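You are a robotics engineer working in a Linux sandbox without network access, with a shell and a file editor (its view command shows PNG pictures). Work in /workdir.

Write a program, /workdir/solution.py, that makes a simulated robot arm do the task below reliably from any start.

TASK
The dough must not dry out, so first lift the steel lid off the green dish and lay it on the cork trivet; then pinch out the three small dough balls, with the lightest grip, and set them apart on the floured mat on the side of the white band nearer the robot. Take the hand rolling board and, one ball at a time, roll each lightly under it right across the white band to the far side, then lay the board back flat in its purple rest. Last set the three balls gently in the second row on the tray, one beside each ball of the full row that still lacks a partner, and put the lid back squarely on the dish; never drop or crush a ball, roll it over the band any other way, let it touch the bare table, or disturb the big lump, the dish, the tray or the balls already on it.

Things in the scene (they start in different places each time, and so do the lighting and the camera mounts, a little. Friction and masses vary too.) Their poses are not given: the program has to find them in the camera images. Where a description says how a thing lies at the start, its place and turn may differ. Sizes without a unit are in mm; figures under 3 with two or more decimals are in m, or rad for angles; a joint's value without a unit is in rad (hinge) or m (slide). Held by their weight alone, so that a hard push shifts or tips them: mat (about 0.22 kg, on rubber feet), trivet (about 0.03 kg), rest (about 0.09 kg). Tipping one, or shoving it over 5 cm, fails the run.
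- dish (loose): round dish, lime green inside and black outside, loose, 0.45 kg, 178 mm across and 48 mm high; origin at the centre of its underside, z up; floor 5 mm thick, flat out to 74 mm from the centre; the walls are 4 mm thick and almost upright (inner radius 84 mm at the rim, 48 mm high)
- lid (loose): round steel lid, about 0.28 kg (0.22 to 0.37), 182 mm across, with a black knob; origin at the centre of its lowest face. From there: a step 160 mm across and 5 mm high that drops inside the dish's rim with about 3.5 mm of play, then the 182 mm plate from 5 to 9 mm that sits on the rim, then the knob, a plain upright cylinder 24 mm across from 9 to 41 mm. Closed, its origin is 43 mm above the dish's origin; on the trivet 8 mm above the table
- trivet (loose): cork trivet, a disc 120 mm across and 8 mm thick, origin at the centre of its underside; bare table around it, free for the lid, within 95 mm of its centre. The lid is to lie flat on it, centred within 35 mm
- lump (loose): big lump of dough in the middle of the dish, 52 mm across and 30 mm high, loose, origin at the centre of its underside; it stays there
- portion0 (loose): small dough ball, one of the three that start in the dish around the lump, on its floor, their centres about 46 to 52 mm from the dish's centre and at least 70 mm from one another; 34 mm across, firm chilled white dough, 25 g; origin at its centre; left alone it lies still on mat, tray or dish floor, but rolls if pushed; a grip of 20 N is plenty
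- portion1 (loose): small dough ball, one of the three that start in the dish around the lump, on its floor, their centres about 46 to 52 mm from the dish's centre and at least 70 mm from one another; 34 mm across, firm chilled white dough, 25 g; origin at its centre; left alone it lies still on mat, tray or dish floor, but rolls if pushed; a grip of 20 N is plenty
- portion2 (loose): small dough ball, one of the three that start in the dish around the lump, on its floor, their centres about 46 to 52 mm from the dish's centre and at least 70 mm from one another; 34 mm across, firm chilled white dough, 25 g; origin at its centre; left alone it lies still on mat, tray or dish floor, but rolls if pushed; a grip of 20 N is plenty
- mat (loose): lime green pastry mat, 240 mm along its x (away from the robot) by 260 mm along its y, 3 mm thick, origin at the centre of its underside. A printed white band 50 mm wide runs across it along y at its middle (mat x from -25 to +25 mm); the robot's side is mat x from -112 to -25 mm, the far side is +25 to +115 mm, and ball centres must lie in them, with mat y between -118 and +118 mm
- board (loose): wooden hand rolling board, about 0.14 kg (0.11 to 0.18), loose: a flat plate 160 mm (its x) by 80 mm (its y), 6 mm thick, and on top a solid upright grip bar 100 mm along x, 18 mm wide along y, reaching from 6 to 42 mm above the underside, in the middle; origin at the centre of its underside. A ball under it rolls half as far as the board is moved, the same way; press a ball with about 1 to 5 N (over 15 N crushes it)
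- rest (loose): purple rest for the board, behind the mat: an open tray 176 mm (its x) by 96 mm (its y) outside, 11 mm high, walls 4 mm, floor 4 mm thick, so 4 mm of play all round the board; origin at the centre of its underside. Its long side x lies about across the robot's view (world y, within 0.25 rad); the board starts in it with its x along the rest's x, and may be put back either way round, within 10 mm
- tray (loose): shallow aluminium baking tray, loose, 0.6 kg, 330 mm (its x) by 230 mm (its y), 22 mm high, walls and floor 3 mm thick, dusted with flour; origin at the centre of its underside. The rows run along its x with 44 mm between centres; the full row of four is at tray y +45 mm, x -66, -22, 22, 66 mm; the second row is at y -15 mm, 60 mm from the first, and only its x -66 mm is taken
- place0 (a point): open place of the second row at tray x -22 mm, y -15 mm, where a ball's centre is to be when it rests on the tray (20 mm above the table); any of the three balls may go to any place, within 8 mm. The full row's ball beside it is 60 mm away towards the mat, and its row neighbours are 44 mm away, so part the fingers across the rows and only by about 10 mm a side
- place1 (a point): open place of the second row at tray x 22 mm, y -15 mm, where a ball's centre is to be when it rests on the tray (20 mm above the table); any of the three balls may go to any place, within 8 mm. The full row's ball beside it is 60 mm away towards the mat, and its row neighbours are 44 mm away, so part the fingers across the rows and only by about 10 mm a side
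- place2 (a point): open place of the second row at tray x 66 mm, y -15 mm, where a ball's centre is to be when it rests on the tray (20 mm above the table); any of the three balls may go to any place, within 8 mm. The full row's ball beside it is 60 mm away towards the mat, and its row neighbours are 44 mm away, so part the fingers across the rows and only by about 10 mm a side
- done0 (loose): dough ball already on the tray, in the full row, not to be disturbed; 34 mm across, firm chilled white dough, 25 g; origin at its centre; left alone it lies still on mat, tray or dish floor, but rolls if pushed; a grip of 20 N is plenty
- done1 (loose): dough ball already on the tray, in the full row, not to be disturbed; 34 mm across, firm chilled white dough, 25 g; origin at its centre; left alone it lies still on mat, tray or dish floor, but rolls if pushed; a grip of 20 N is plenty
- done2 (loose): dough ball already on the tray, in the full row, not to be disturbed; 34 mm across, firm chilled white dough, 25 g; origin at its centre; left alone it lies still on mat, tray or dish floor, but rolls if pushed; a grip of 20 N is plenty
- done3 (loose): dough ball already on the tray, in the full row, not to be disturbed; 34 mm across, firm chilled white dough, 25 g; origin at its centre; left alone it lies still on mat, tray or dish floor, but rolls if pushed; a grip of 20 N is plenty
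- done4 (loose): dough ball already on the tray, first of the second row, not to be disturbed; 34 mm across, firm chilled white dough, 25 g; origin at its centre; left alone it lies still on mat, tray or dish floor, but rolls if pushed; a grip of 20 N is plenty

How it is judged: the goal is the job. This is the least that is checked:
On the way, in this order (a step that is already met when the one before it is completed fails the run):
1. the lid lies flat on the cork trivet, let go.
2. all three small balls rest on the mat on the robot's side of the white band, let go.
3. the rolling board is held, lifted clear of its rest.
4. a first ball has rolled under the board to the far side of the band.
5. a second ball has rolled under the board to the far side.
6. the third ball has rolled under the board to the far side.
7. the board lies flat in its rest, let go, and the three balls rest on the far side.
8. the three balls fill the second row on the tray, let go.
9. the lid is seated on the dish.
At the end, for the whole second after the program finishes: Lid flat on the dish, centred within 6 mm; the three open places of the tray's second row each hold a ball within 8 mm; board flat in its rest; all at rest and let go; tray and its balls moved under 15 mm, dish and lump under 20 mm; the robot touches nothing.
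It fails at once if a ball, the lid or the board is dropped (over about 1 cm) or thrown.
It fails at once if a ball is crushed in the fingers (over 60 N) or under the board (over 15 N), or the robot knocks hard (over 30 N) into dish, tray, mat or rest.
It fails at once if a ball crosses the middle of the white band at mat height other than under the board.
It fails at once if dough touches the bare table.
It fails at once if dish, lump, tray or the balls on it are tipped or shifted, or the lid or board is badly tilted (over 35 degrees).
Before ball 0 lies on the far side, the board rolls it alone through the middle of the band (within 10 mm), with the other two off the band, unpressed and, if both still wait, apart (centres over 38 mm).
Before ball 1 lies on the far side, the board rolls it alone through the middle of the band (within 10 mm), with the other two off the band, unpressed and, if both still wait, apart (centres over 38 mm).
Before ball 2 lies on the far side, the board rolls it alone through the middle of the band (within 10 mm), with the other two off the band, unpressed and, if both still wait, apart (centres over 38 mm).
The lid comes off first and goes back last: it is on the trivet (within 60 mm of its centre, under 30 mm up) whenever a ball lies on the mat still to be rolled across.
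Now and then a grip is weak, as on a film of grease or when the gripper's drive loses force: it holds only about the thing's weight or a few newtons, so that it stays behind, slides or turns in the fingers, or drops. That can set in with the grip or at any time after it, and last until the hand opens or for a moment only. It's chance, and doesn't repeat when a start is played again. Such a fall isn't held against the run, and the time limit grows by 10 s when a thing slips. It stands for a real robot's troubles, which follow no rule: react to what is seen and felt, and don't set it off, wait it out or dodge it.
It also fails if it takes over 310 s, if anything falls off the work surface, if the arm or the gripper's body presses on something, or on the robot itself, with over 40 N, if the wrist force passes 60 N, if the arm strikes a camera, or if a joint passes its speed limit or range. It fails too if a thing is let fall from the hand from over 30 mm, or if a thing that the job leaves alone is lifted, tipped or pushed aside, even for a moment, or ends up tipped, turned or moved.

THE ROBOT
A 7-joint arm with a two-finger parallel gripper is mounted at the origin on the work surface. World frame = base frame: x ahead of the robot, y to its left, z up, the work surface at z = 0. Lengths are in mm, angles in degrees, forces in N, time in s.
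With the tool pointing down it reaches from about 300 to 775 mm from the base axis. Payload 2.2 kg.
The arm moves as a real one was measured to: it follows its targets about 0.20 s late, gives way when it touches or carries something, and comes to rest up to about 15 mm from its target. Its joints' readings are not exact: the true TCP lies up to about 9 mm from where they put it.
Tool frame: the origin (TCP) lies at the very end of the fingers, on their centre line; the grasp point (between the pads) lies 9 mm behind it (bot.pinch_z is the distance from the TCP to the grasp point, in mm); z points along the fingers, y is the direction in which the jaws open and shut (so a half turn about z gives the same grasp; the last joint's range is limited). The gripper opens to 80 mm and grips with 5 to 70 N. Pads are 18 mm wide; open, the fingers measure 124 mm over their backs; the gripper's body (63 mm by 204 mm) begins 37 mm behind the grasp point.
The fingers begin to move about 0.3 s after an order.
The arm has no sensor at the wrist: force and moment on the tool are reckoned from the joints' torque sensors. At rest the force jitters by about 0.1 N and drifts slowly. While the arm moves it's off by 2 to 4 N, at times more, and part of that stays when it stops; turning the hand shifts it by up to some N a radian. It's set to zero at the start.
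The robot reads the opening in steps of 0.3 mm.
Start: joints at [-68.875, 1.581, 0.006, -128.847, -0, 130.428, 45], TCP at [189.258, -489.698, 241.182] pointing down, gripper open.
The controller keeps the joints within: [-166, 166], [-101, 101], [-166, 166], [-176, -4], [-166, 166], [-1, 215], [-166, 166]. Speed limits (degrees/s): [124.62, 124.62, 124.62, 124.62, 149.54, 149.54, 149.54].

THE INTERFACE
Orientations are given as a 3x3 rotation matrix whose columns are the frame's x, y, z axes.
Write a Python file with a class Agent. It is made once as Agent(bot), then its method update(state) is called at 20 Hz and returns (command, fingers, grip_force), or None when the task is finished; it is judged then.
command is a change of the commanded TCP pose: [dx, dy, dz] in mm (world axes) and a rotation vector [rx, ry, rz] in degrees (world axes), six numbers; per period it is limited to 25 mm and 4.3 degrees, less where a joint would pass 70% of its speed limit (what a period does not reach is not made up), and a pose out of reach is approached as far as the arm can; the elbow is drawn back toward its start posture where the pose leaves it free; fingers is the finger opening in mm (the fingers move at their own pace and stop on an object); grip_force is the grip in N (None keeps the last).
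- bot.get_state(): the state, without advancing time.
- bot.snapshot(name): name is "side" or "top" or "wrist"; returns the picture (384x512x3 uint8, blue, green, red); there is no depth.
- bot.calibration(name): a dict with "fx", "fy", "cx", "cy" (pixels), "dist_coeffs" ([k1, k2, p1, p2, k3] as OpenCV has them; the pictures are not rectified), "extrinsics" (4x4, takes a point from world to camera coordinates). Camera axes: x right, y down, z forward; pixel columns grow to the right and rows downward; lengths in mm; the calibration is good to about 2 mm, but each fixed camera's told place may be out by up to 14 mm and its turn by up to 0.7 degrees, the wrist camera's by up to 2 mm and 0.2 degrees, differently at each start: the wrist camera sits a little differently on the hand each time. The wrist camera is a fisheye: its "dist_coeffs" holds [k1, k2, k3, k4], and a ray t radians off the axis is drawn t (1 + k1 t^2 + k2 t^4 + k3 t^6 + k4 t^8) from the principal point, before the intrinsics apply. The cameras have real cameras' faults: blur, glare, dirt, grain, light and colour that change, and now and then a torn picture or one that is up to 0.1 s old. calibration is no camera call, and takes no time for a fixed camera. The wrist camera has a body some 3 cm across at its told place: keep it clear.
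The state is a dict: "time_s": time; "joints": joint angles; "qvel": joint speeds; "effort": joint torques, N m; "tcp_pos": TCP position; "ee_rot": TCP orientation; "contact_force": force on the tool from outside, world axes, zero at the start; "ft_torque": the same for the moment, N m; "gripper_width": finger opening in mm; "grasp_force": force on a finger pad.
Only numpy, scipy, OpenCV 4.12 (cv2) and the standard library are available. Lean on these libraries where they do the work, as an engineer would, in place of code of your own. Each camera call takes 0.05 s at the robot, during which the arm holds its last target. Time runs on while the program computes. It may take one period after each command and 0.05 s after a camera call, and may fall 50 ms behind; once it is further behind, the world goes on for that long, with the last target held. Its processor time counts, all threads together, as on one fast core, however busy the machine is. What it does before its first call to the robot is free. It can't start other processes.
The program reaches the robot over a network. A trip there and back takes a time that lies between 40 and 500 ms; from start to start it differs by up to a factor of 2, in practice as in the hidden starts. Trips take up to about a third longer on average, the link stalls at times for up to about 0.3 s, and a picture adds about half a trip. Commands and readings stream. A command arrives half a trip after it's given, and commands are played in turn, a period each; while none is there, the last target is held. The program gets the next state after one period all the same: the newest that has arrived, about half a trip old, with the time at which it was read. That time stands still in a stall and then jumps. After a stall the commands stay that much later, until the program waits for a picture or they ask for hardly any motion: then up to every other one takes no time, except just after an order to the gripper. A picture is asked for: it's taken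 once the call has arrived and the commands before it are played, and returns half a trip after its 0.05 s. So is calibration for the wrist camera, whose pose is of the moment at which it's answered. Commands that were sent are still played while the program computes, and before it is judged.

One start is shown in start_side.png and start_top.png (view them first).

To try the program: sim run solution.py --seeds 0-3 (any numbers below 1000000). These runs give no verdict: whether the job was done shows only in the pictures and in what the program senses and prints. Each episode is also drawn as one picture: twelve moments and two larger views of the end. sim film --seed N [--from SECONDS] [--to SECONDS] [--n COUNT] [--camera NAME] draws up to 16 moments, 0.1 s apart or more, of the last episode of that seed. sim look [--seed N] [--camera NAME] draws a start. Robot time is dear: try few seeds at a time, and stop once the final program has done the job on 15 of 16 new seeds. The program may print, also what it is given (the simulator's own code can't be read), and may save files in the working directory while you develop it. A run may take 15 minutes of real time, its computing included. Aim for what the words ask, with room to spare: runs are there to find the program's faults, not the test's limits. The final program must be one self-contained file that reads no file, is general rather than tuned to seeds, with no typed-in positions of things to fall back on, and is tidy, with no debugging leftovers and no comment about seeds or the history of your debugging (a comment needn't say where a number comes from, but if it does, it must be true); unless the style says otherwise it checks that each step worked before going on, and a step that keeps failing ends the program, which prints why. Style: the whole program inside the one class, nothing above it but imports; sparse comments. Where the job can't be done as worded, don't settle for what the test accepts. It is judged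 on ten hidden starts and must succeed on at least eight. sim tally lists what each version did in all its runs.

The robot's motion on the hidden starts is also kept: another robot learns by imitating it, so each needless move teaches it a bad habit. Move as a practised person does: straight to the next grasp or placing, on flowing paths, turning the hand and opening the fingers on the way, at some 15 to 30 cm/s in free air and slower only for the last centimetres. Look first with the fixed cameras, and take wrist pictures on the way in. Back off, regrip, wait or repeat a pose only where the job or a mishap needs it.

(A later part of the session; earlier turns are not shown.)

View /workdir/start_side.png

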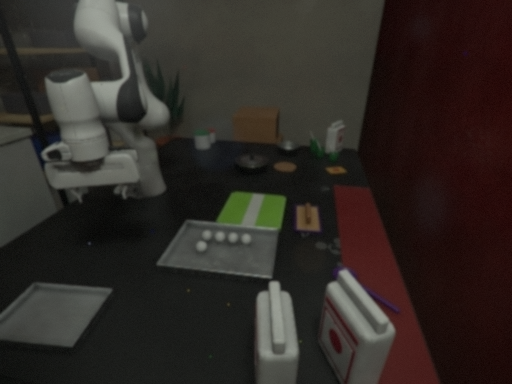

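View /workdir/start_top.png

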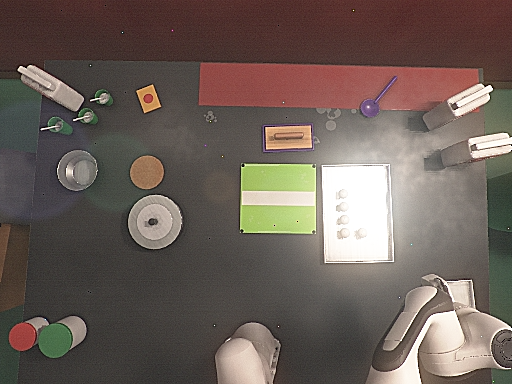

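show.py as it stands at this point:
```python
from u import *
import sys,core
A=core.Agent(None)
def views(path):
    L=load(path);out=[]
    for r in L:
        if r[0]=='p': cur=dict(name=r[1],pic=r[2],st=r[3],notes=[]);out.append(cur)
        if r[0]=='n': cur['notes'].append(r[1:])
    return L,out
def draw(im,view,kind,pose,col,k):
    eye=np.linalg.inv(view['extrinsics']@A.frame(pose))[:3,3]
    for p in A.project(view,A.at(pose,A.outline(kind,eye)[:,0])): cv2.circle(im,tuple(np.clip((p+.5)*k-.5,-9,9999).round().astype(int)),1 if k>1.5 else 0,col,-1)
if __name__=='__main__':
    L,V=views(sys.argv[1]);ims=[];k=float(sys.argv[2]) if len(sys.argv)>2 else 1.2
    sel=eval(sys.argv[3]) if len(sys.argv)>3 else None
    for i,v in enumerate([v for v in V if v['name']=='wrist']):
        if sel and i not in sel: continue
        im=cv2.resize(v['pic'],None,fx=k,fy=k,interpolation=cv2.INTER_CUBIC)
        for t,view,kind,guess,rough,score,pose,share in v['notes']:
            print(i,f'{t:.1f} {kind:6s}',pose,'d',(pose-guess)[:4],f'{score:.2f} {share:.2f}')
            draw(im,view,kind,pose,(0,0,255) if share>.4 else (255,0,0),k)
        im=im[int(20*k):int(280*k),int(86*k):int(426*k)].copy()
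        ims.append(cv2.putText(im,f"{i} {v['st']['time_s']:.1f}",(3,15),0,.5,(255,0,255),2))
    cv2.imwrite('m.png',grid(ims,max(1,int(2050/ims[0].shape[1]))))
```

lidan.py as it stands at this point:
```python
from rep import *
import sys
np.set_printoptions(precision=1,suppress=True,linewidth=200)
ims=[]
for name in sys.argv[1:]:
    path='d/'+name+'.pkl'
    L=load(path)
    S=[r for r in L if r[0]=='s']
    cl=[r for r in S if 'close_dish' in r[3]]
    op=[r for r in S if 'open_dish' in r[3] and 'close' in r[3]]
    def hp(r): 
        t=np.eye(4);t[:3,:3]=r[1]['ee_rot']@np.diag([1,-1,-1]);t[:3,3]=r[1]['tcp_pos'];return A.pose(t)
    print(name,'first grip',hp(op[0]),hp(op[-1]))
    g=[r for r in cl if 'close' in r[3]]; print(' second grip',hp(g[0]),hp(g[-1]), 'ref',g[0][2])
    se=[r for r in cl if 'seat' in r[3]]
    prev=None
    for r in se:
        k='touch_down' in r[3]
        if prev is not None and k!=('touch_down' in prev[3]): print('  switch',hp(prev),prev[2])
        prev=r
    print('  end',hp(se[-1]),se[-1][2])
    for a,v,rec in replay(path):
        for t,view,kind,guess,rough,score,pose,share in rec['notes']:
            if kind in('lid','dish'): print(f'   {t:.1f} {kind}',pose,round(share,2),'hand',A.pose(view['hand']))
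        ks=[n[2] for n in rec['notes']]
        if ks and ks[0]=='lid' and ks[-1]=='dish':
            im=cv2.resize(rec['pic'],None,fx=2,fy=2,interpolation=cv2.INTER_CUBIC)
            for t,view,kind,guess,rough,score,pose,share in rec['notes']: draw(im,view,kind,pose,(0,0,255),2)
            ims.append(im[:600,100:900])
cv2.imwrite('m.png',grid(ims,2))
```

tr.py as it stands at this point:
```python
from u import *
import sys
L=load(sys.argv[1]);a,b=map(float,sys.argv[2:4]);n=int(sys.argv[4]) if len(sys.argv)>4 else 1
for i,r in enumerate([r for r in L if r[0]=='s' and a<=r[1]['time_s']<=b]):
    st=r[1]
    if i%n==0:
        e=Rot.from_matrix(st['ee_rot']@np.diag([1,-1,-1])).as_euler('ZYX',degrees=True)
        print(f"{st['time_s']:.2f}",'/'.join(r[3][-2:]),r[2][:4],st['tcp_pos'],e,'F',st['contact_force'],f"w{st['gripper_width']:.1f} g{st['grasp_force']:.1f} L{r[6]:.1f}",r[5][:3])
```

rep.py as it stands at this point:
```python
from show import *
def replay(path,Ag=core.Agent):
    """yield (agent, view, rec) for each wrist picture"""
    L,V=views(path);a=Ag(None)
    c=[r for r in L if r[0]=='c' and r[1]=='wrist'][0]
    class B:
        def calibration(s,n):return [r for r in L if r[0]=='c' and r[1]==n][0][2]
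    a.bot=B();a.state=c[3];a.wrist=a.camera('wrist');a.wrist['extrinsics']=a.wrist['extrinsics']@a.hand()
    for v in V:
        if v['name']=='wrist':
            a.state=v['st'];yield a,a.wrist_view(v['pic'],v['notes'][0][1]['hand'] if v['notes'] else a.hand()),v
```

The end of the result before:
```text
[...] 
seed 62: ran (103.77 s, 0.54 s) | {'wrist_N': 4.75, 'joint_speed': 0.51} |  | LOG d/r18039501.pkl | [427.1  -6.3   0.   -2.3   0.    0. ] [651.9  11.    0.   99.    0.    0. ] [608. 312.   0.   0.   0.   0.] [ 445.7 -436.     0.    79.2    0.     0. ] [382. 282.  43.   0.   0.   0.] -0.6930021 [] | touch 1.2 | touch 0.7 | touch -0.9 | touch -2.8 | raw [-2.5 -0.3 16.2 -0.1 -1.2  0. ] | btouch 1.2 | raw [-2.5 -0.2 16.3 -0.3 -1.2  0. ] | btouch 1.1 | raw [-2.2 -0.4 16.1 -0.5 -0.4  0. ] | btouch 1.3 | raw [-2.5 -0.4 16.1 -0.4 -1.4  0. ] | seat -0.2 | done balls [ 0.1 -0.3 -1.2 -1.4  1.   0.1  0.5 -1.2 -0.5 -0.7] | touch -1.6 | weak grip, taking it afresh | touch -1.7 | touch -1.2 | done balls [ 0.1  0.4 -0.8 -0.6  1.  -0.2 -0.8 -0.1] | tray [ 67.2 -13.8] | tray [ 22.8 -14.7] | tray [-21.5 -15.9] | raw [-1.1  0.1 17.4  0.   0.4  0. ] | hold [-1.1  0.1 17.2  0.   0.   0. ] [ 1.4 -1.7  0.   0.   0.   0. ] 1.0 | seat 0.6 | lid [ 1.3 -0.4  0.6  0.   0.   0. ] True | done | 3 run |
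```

```bash
cd /workdir && ls -t pics | head -3; python3 show.py r18039497 2 "[0,1,2,13,14,15,16,17,18,19,20,21]" | tail -50; python3 lidan.py r18039497 >/tmp/o; cat /tmp/o;  python3 show.py r18039497 2 "[0,1,14,15,16,17,18,19,20]" >/dev/null
```

View /workdir/m.png

```text
film_21_62.png
film_21_57.png
film_21_37.png
r18039497 first grip [375.3 353.9  64.4  22.3   0.1   0.2] [375.4 355.1  60.1  22.3  -0.1  -0.3]
 second grip [539.8 464.3  29.7 -60.6  -0.8   0.2] [538.8 466.8  26.9 -60.2   0.3  -0. ] ref [538.9 466.6  26.6 -60.4   0.    0. ]
  end [376.5 352.   63.3 -60.3  -0.2   0.1] [376.6 352.7  58.9 -60.4   0.    0. ]
   5.9 lid [375.2 355.7  43.2  22.5   0.    0. ] 0.79 hand [372.  340.1 113.7  22.3   0.3   0.3]
   12.8 dish [375.2 355.8   2.6   0.    0.    0. ] 1.0 hand [374.7 358.5  96.2  22.7   0.1   0.4]
   12.8 lid [535.8 472.5  12.4  22.5   0.    0. ] 0.81 hand [374.7 358.5  96.2  22.7   0.1   0.4]
   97.4 lid [538.9 466.6   9.6 -60.4   0.    0. ] 0.86 hand [537.  465.4  80.9 -60.   -0.5  -0.1]
   100.9 lid [415.6 386.4  65.7 -60.   -0.8  -0.1] 0.93 hand [415.3 384.2  81.6 -60.    0.   -0.1]
   100.9 dish [376.8 355.1   2.3   0.    0.    0. ] 1.0 hand [415.3 384.2  81.6 -60.    0.   -0.1]
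   104.0 lid [377.4 352.7  43.9 -60.4   0.    0. ] 0.65 hand [379.4 354.  117.  -60.7  -0.1   0.1]
Traceback (most recent call last):
  File "/workdir/show.py", line 14, in <module>
    L,V=views(sys.argv[1]);ims=[];k=float(sys.argv[2]) if len(sys.argv)>2 else 1.2
        ~~~~~^^^^^^^^^^^^^
  File "/workdir/show.py", line 5, in views
    L=load(path);out=[]
  File "/workdir/u.py", line 5, in load
    f=open(p,'rb');o=[]
FileNotFoundError: [Errno 2] No such file or directory: 'r18039497'
Traceback (most recent call last):
  File "/workdir/show.py", line 14, in <module>
    L,V=views(sys.argv[1]);ims=[];k=float(sys.argv[2]) if len(sys.argv)>2 else 1.2
        ~~~~~^^^^^^^^^^^^^
  File "/workdir/show.py", line 5, in views
    L=load(path);out=[]
  File "/workdir/u.py", line 5, in load
    f=open(p,'rb');o=[]
FileNotFoundError: [Errno 2] No such file or directory: 'r18039497'
```

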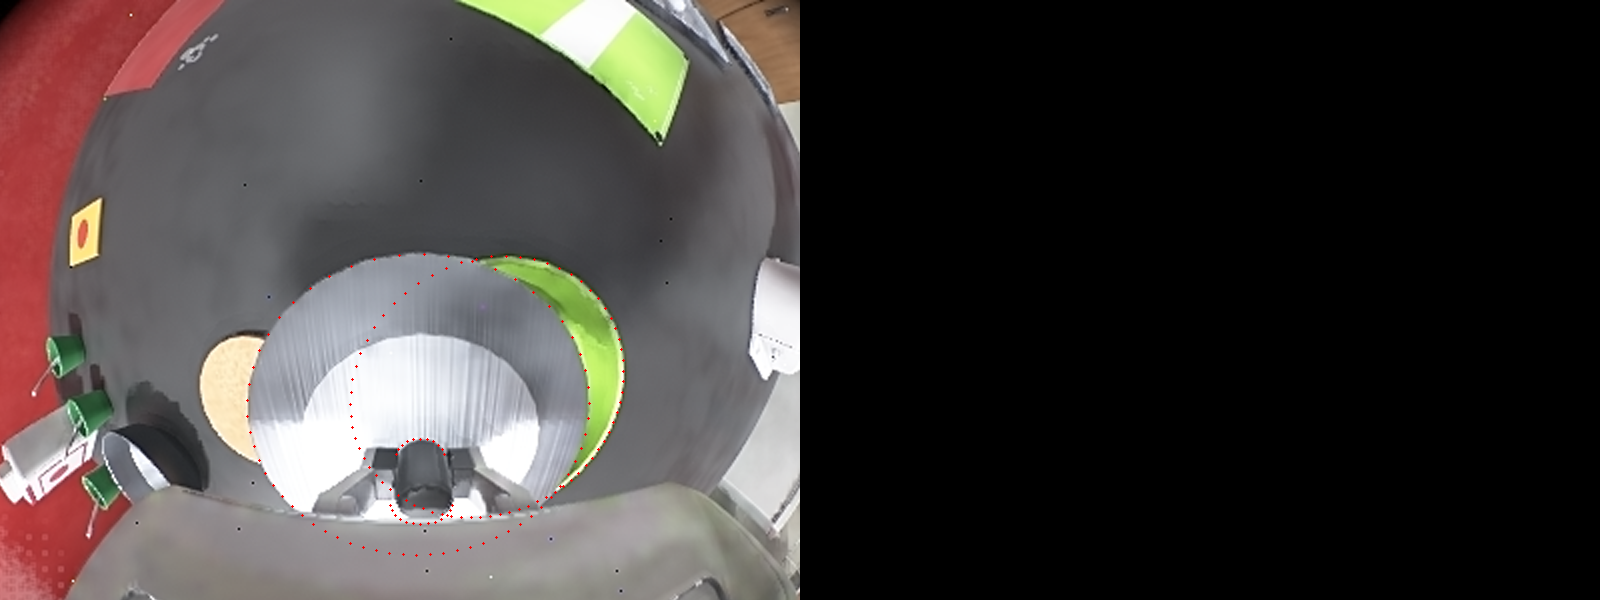

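```bash
cd /workdir && python3 tr.py d/r18039497.pkl 101.5 103.6 2; echo; python3 tr.py d/r17519731.pkl 99.3 101.4 2; echo;  python3 tr.py d/r17519192.pkl 95.3 98.4 2; sim film --seed 11 --from 101 --to 103 --n 2 --camera side
```

```bash
cd /workdir && cat > lidfin.py <<'EOF'
from rep import *
import sys
np.set_printoptions(precision=1,suppress=True,linewidth=200)
for name in sys.argv[1:]:
    path='d/'+name+'.pkl'
    print(name)
    for a,v,rec in replay(path):
        for t,view,kind,guess,rough,score,pose,share in rec['notes']:
            if kind=='lid' and abs(pose[2]-44)<5:
                p,s=a.fit(v,'lid',pose,[4,4,4,0,3,3],(3,2,2))
                n=a.frame(p)[:3,2]
                print(f'  {t:.1f}',pose[:4],'free',p[:3],'normal deg',np.degrees(n[:2]),round(s,2))
EOF
python3 lidfin.py r17519192 r17519988 r17519954 r17519731 r18039497 r18039156 r18039501
```

```text
101.53 seat/touch_down [376.6 352.7  78.5 -60.4] [384.1 360.3  80.6] [-60.2   0.1  -0.1] F [ 0.8  0.4 -4. ] w23.3 g39.9 L2.8 [0.6 1.8 4.8]
101.63 seat/touch_down [376.6 352.7  77.9 -60.4] [379.2 356.7  80.5] [-60.2   0.   -0. ] F [ 1.   0.9 -3.9] w23.3 g39.9 L2.8 [0.7 1.7 4.7]
101.73 seat/touch_down [376.6 352.7  74.7 -60.4] [377.4 355.3  80.1] [-60.2   0.    0. ] F [ 0.9  0.9 -3.5] w23.3 g39.9 L2.8 [0.8 1.6 4.6]
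101.83 seat/touch_down [376.6 352.7  70.5 -60.4] [376.7 354.2  79.3] [-60.2  -0.   -0. ] F [ 1.2  1.  -3.3] w23.3 g39.9 L2.8 [0.9 1.5 4.5]
101.93 seat/touch_down [376.6 352.7  67.5 -60.4] [376.6 353.5  77.6] [-60.3  -0.   -0. ] F [ 1.1  0.8 -3. ] w23.3 g39.9 L2.8 [0.9 1.5 4.5]
102.03 seat/touch_down [376.6 352.7  65.5 -60.4] [376.8 353.1  74.3] [-60.3  -0.1   0. ] F [ 0.5  0.5 -3.4] w23.3 g39.9 L2.8 [0.9 1.5 4.5]
102.13 seat/touch_down [376.6 352.7  63.9 -60.4] [376.9 352.6  70.6] [-60.3  -0.1   0. ] F [ 0.   0.5 -3.5] w23.3 g39.9 L2.8 [0.8 1.5 4.5]
102.23 seat/touch_down [376.6 352.7  62.4 -60.4] [376.8 352.2  67.6] [-60.3  -0.1   0. ] F [ 0.   0.3 -3.7] w23.3 g39.9 L2.8 [0.8 1.5 4.5]
102.33 seat/touch_down [376.6 352.7  61.  -60.4] [376.6 352.   65.4] [-60.3  -0.1   0. ] F [-0.2  0.1 -3.5] w23.3 g39.9 L2.8 [0.8 1.6 4.5]
102.43 seat/touch_down [376.6 352.7  59.6 -60.4] [376.5 351.9  63.8] [-60.3  -0.2   0.1] F [-0.4  0.  -2.6] w23.3 g39.9 L2.8 [0.8 1.7 4.5]
102.53 close_dish/release [376.6 352.7  62.2 -60.4] [376.6 352.2  63.2] [-60.3  -0.2   0.1] F [-0.9 -0.  -1.4] w23.3 g39.9 L0.0 [0.8 1.7 4.5]
102.63 close_dish/release [376.6 352.7  62.2 -60.4] [376.8 352.6  62.9] [-60.3  -0.2   0.1] F [-0.2 -0.1 -3.3] w23.3 g39.9 L0.0 [0.8 1.7 4.5]
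102.73 close_dish/release [376.6 352.7  62.2 -60.4] [376.9 352.7  62.8] [-60.3  -0.2   0.1] F [-0.4  0.2 -3.2] w23.3 g39.9 L0.0 [0.8 1.7 4.5]
102.83 close_dish/release [376.6 352.7  62.2 -60.4] [376.6 352.4  62.6] [-60.3  -0.2   0. ] F [-0.4  0.2 -3.6] w23.3 g39.9 L0.0 [0.8 1.7 4.5]
102.93 close_dish/release [376.6 352.7  62.2 -60.4] [376.4 352.2  62.5] [-60.3  -0.2  -0.1] F [-0.3  0.2 -0.4] w25.9 g0.0 L0.0 [0.8 1.8 4.5]
103.03 close_dish/release [376.6 352.7  62.2 -60.4] [376.6 352.2  62.8] [-60.3  -0.2  -0. ] F [-0.5 -0.  -0.5] w35.0 g0.0 L0.0 [0.8 1.8 4.5]
103.13 travel/wait [376.6 352.7  62.4 -60.4] [376.7 352.1  62.8] [-60.3  -0.2  -0. ] F [-0.3 -0.  -0.4] w44.8 g0.0 L0.0 [0.8 1.8 4.5]
103.23 travel/wait [376.6 352.7  67.  -60.4] [376.7 352.1  62.8] [-60.3  -0.2  -0. ] F [-0.5  0.  -0.5] w49.5 g0.0 L0.0 [0.8 1.9 4.5]
103.33 travel/wait [376.6 352.7  80.1 -60.4] [376.8 352.1  62.9] [-60.3  -0.2  -0. ] F [-0.5  0.  -0.8] w50.0 g0.0 L0.0 [0.8 2.  4.4]
103.43 travel/wait [376.6 353.   97.3 -60.4] [377.4 352.6  65.1] [-60.3  -0.2   0.1] F [-0.4 -0.6 -1.9] w50.0 g0.0 L0.0 [0.8 2.  4.2]
103.53 observe/finish [376.7 353.9 110.4 -60.4] [378.2 353.2  73.1] [-60.6  -0.1   0.1] F [ 0.3 -0.6 -3.1] w50.0 g0.0 L0.0 [0.5 1.9 4.1]

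99.33 seat/touch_down [397.2 247.9  78.8 -72.6] [408.7 251.2  81.4] [-72.5  -0.1  -0.1] F [-0.2 -1.8 -2.1] w23.3 g39.9 L2.8 [1.  0.7 2.1]
99.42 seat/touch_down [397.2 247.9  75.6 -72.6] [401.9 249.9  81.5] [-72.5  -0.1   0.1] F [-0.1 -1.7 -1.2] w23.3 g39.9 L2.8 [1.  0.7 2. ]
99.53 seat/touch_down [397.2 247.9  71.4 -72.6] [399.3 249.5  80.9] [-72.5  -0.1   0.1] F [ 0.4 -1.1 -1.1] w23.3 g39.9 L2.8 [1.  0.6 1.9]
99.62 seat/touch_down [397.2 247.9  68.5 -72.6] [398.2 249.1  78.8] [-72.5  -0.1   0.1] F [-0.  -1.2 -0.3] w23.3 g39.9 L2.8 [1.  0.5 2. ]
99.72 seat/touch_down [397.2 247.9  66.5 -72.6] [398.1 248.5  75.2] [-72.5  -0.1   0.1] F [-0.5 -0.6 -0.4] w23.3 g39.9 L2.8 [0.8 0.4 2. ]
99.83 seat/touch_down [397.2 247.9  64.8 -72.6] [398.1 247.8  71.5] [-72.6  -0.1   0.1] F [-0.  -0.1 -0.5] w23.3 g39.9 L2.8 [0.7 0.4 2. ]
99.92 seat/touch_down [397.2 247.9  63.3 -72.6] [397.9 247.3  68.5] [-72.6  -0.1   0.1] F [-0.  -0.4 -0.8] w23.3 g39.9 L2.8 [0.7 0.5 2. ]
100.03 seat/touch_down [397.2 247.9  61.9 -72.6] [397.7 247.1  66.3] [-72.6  -0.1   0.1] F [-0.1 -0.3 -1.2] w23.3 g39.9 L2.8 [0.7 0.6 2. ]
100.12 seat/touch_down [397.2 247.9  60.5 -72.6] [397.5 247.   64.7] [-72.6  -0.1   0.1] F [-0.7 -0.2 -0.9] w23.3 g39.9 L2.8 [0.7 0.7 2. ]
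100.22 seat/touch_down [397.2 247.9  59.1 -72.6] [397.5 247.3  63.9] [-72.6  -0.1   0.1] F [-1.3 -0.5  0.5] w23.3 g39.9 L2.8 [0.7 0.7 2. ]
100.33 close_dish/release [397.2 247.9  62.7 -72.6] [397.6 247.5  63.7] [-72.6  -0.1   0.2] F [-1.6 -0.7  0.8] w23.3 g39.9 L0.0 [0.7 0.7 2. ]
100.42 close_dish/release [397.2 247.9  62.7 -72.6] [397.8 247.9  63.8] [-72.5  -0.1   0.2] F [-1.7 -0.5 -0.2] w23.3 g39.9 L0.0 [0.7 0.7 2. ]
100.53 close_dish/release [397.2 247.9  62.7 -72.6] [397.7 247.8  64.4] [-72.5  -0.1   0.2] F [-0.2 -0.5 -0.8] w23.3 g39.9 L0.0 [0.7 0.7 2. ]
100.62 close_dish/release [397.2 247.9  62.7 -72.6] [397.4 247.6  64.2] [-72.5  -0.2   0.1] F [-0.1 -0.6 -0.5] w23.3 g22.1 L0.0 [0.7 0.7 2. ]
100.72 close_dish/release [397.2 247.9  62.7 -72.6] [397.4 247.5  64.2] [-72.6  -0.2   0.1] F [-0.3 -0.9  0.4] w30.0 g0.0 L0.0 [0.7 0.8 2. ]
100.83 close_dish/release [397.2 247.9  62.7 -72.6] [397.4 247.4  64.2] [-72.6  -0.2   0.1] F [-0.  -0.6  0.9] w39.6 g0.0 L0.0 [0.7 0.8 2. ]
100.92 travel/wait [397.2 247.9  64.3 -72.6] [397.5 247.2  64.2] [-72.6  -0.2   0.1] F [-0.2 -0.7  0.6] w48.2 g0.0 L0.0 [0.7 0.9 1.7]
101.03 travel/wait [397.2 247.9  73.2 -72.6] [397.6 247.1  64.2] [-72.6  -0.2   0.1] F [-0.1 -0.8  0.8] w49.7 g0.0 L0.0 [0.6 1.  1.4]
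101.12 travel/wait [397.2 248.   89.5 -72.6] [397.6 247.2  64.3] [-72.6  -0.2   0.1] F [-0.4 -0.6  0.3] w50.0 g0.0 L0.0 [0.6 1.  1.3]
101.22 observe/finish [397.  248.7 105.8 -72.6] [398.1 247.2  68. ] [-72.8  -0.1   0.1] F [-0.7 -1.3 -1. ] w50.0 g0.0 L0.0 [0.5 1.1 1.2]
101.33 observe/finish [396.5 250.  114.7 -72.6] [398.8 247.2  78.6] [-72.9  -0.1  -0.1] F [-0.1 -1.1 -2.1] w50.0 g0.0 L0.0 [0.3 1.1 1.3]

95.33 seat/touch_down [414.7 338.7  68.1 110.5] [414.8 339.   78.2] [110.8   0.2  -0.1] F [ 5.6  7.9 -2.6] w23.3 g39.9 L2.8 [-0.7  0.3  4.2]
95.43 seat/touch_down [414.7 338.7  66.3 110.5] [415.1 338.3  74.5] [110.7   0.2  -0.1] F [ 5.4  7.4 -2.7] w23.3 g39.9 L2.8 [-0.7  0.4  4.2]
95.53 seat/touch_down [414.7 338.7  64.7 110.5] [415.2 337.8  71.1] [110.7   0.2  -0.1] F [ 4.8  7.1 -2.8] w23.3 g39.9 L2.8 [-0.8  0.5  4.2]
95.63 seat/touch_down [414.7 338.7  63.3 110.5] [415.  337.5  68.4] [110.7   0.2  -0.1] F [ 4.2  6.8 -3. ] w23.3 g39.9 L2.8 [-0.8  0.7  4.2]
95.73 seat/touch_down [414.7 338.7  61.9 110.5] [414.8 337.4  66.4] [110.7   0.2  -0.1] F [ 3.7  7.1 -2.3] w23.3 g39.9 L2.8 [-0.8  0.9  4.2]
95.83 close_dish/seat [414.7 338.7  64.7 110.5] [414.8 337.7  65.7] [110.7   0.2  -0.2] F [ 3.8  6.8 -1. ] w23.3 g39.9 L-0.2 [-0.8  1.   4.2]
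95.93 close_dish/seat [415.2 338.9  64.7 110.5] [414.9 338.   65.6] [110.7   0.2  -0.2] F [ 4.2  7.2 -2.2] w23.3 g39.9 L-0.2 [-0.8  1.   4.2]
96.03 close_dish/seat [415.6 339.5  64.7 110.5] [415.  338.2  65.4] [110.7   0.2  -0.2] F [ 4.   7.2 -2.6] w23.3 g39.9 L-0.2 [-0.8  1.   4.2]
96.13 close_dish/seat [415.6 340.3  64.7 110.5] [414.7 337.9  65.3] [110.6   0.2  -0.1] F [ 4.3  7.2 -3.3] w23.3 g39.9 L-0.2 [-0.8  1.   4.2]
96.23 close_dish/seat [415.2 341.1  64.7 110.5] [414.2 337.6  64.9] [110.6   0.2   0.1] F [ 4.2  7.  -3.3] w23.3 g39.9 L-0.2 [-0.8  1.1  4.2]
96.33 close_dish/seat [414.3 341.7  64.7 110.5] [413.7 337.7  64.1] [110.5   0.2   0.1] F [ 4.4  6.7 -2.6] w23.3 g39.9 L-0.2 [-0.7  1.1  4.2]
96.43 close_dish/seat [413.  341.9  64.7 110.5] [413.4 338.3  63.7] [110.6   0.2   0.2] F [ 4.1  6.5 -2.1] w23.3 g39.9 L-0.2 [-0.6  1.1  4.2]
96.53 close_dish/seat [411.6 341.6  64.7 110.5] [412.9 339.   63.8] [110.6   0.2   0.2] F [ 4.4  6.3 -2.4] w23.3 g39.9 L-0.2 [-0.5  1.2  4.2]
96.63 close_dish/seat [410.3 340.7  64.7 110.5] [412.3 339.8  63.8] [110.7   0.2   0.1] F [ 4.4  6.1 -1.9] w23.3 g39.9 L-0.2 [-0.4  1.3  4.2]
96.73 close_dish/seat [409.3 339.2  64.7 110.5] [411.5 340.2  63.6] [110.7   0.2   0.2] F [ 4.7  6.3 -1.8] w23.3 g39.9 L-0.2 [-0.4  1.4  4.2]
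96.83 seat/touch_down [409.  338.3  64.7 110.5] [410.8 340.3  63.2] [110.7   0.2   0.2] F [ 5.   6.1 -1. ] w23.3 g39.9 L2.8 [-0.4  1.5  4.2]
96.93 seat/touch_down [409.5 338.8  64.3 110.5] [410.5 340.1  63.1] [110.7   0.2   0. ] F [ 5.   6.3 -0.7] w23.3 g39.9 L2.8 [-0.4  1.5  4.2]
97.03 seat/touch_down [410.3 339.8  62.8 110.5] [410.1 339.6  63.2] [110.6   0.1  -0. ] F [ 4.5  6.3 -1.2] w23.3 g39.9 L2.8 [-0.4  1.5  4.2]
97.13 seat/touch_down [410.8 340.3  61.  110.5] [410.1 339.7  63.3] [110.6   0.1  -0. ] F [ 4.3  6.1 -1.3] w23.3 g39.9 L2.8 [-0.4  1.5  4.2]
97.23 seat/touch_down [410.8 340.3  59.6 110.5] [410.6 340.   63.6] [110.6   0.1  -0.1] F [ 3.9  6.  -2. ] w23.3 g39.9 L2.8 [-0.4  1.4  4.2]
97.33 seat/touch_down [410.8 340.3  58.2 110.5] [411.3 340.5  63.8] [110.6   0.1  -0.2] F [ 3.5  6.  -2.3] w23.3 g39.9 L2.8 [-0.5  1.4  4.2]
97.43 seat/touch_down [410.8 340.3  56.8 110.5] [411.5 340.6  63.4] [110.6   0.1  -0.2] F [ 3.2  5.7 -0.9] w23.3 g39.8 L2.8 [-0.5  1.4  4.2]
97.53 close_dish/release [410.8 340.3  62.2 110.5] [411.6 340.6  63.2] [110.6   0.1  -0.2] F [3.1 5.6 0.1] w23.3 g39.8 L0.0 [-0.6  1.3  4.2]
97.63 close_dish/release [410.8 340.3  62.2 110.5] [411.7 340.8  63.2] [110.6   0.1  -0.2] F [ 3.   5.7 -0.3] w23.3 g39.8 L0.0 [-0.6  1.3  4.2]
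97.73 close_dish/release [410.8 340.3  62.2 110.5] [411.8 340.9  64.1] [110.5   0.1  -0.2] F [ 3.8  6.1 -2.3] w23.3 g39.9 L0.0 [-0.7  1.3  4.2]
97.83 close_dish/release [410.8 340.3  62.2 110.5] [411.2 340.5  63.7] [110.5   0.1  -0.1] F [ 3.7  6.3 -2.1] w23.3 g39.9 L0.0 [-0.7  1.3  4.2]
97.93 close_dish/release [410.8 340.3  62.2 110.5] [411.1 340.4  63.7] [110.5   0.1  -0. ] F [ 3.8  6.5 -0.3] w29.5 g0.0 L0.0 [-0.7  1.3  4.2]
98.03 close_dish/release [410.8 340.3  62.2 110.5] [411.1 340.5  63.7] [110.4   0.1  -0. ] F [3.8 6.5 0.1] w38.9 g0.0 L0.0 [-0.7  1.3  4.2]
98.13 travel/wait [410.8 340.3  63.4 110.5] [411.  340.5  63.7] [110.4   0.1  -0. ] F [3.9 6.6 0. ] w47.9 g0.0 L0.0 [-0.7  1.3  3.9]
98.23 travel/wait [410.8 340.3  70.9 110.5] [411.  340.6  63.7] [110.4   0.1  -0. ] F [ 3.6  6.3 -0.1] w49.7 g0.0 L0.0 [-0.7  1.3  3.6]
98.33 travel/wait [410.9 340.3  85.5 110.5] [411.  340.7  63.8] [110.4   0.1  -0. ] F [ 3.4  6.3 -0.4] w50.0 g0.0 L0.0 [-0.7  1.3  3.5]
picture: /workdir/pics/part_2_11.png
```

```text
r17519192
  5.5 [413.7 343.1  45.2  19.4] free [413.5 343.5  45.4] normal deg [-0.1  0.7] 0.9
  99.1 [411.4 342.7  45.8 110.5] free [410.9 343.1  45.2] normal deg [-1.   1.8] 0.9
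r17519988
  4.8 [394.6 304.8  44.7  18. ] free [394.6 304.9  44.7] normal deg [0.4 0.7] 0.91
  100.7 [395.1 305.6  45.5 122.9] free [394.5 305.7  45. ] normal deg [-1.5  0.7] 0.96
r17519954
  4.5 [419.9 262.1  43.6  12.5] free [419.9 262.2  43.6] normal deg [-0.   0.2] 0.93
  100.4 [421.4 259.1  43.4 -61.4] free [421.3 258.9  43.4] normal deg [-0.6 -0.3] 0.94
r17519731
  4.5 [396.  251.6  44.2  13.7] free [395.9 252.1  44.2] normal deg [-0.2  0.8] 0.89
  101.8 [397.4 248.2  46.7 -72.6] free [396.9 248.1  46.6] normal deg [-1.6  1. ] 0.88
r18039497
  5.9 [375.2 355.7  43.2  22.5] free [375.2 355.6  43.2] normal deg [-0.1 -0.1] 0.82
  104.0 [377.4 352.7  43.9 -60.4] free [377.4 352.7  44.5] normal deg [-0.4 -0.6] 0.62
r18039156
  4.6 [410.2 264.7  45.7  13. ] free [410.4 264.8  45.5] normal deg [0.3 0.2] 0.83
  97.6 [410.2 261.4  45.8 -72.1] free [410.1 261.2  45.6] normal deg [-0.2 -0.6] 0.89
r18039501
  4.5 [402.7 291.8  45.6  16.4] free [402.8 291.9  45.6] normal deg [0.3 0. ] 0.83
  102.5 [405.7 289.4  46.2 103.3] free [405.3 290.1  45.1] normal deg [-0.8  1.7] 0.85
```

View /workdir/pics/part_2_11.png

View /workdir/pics/film_21_37.png

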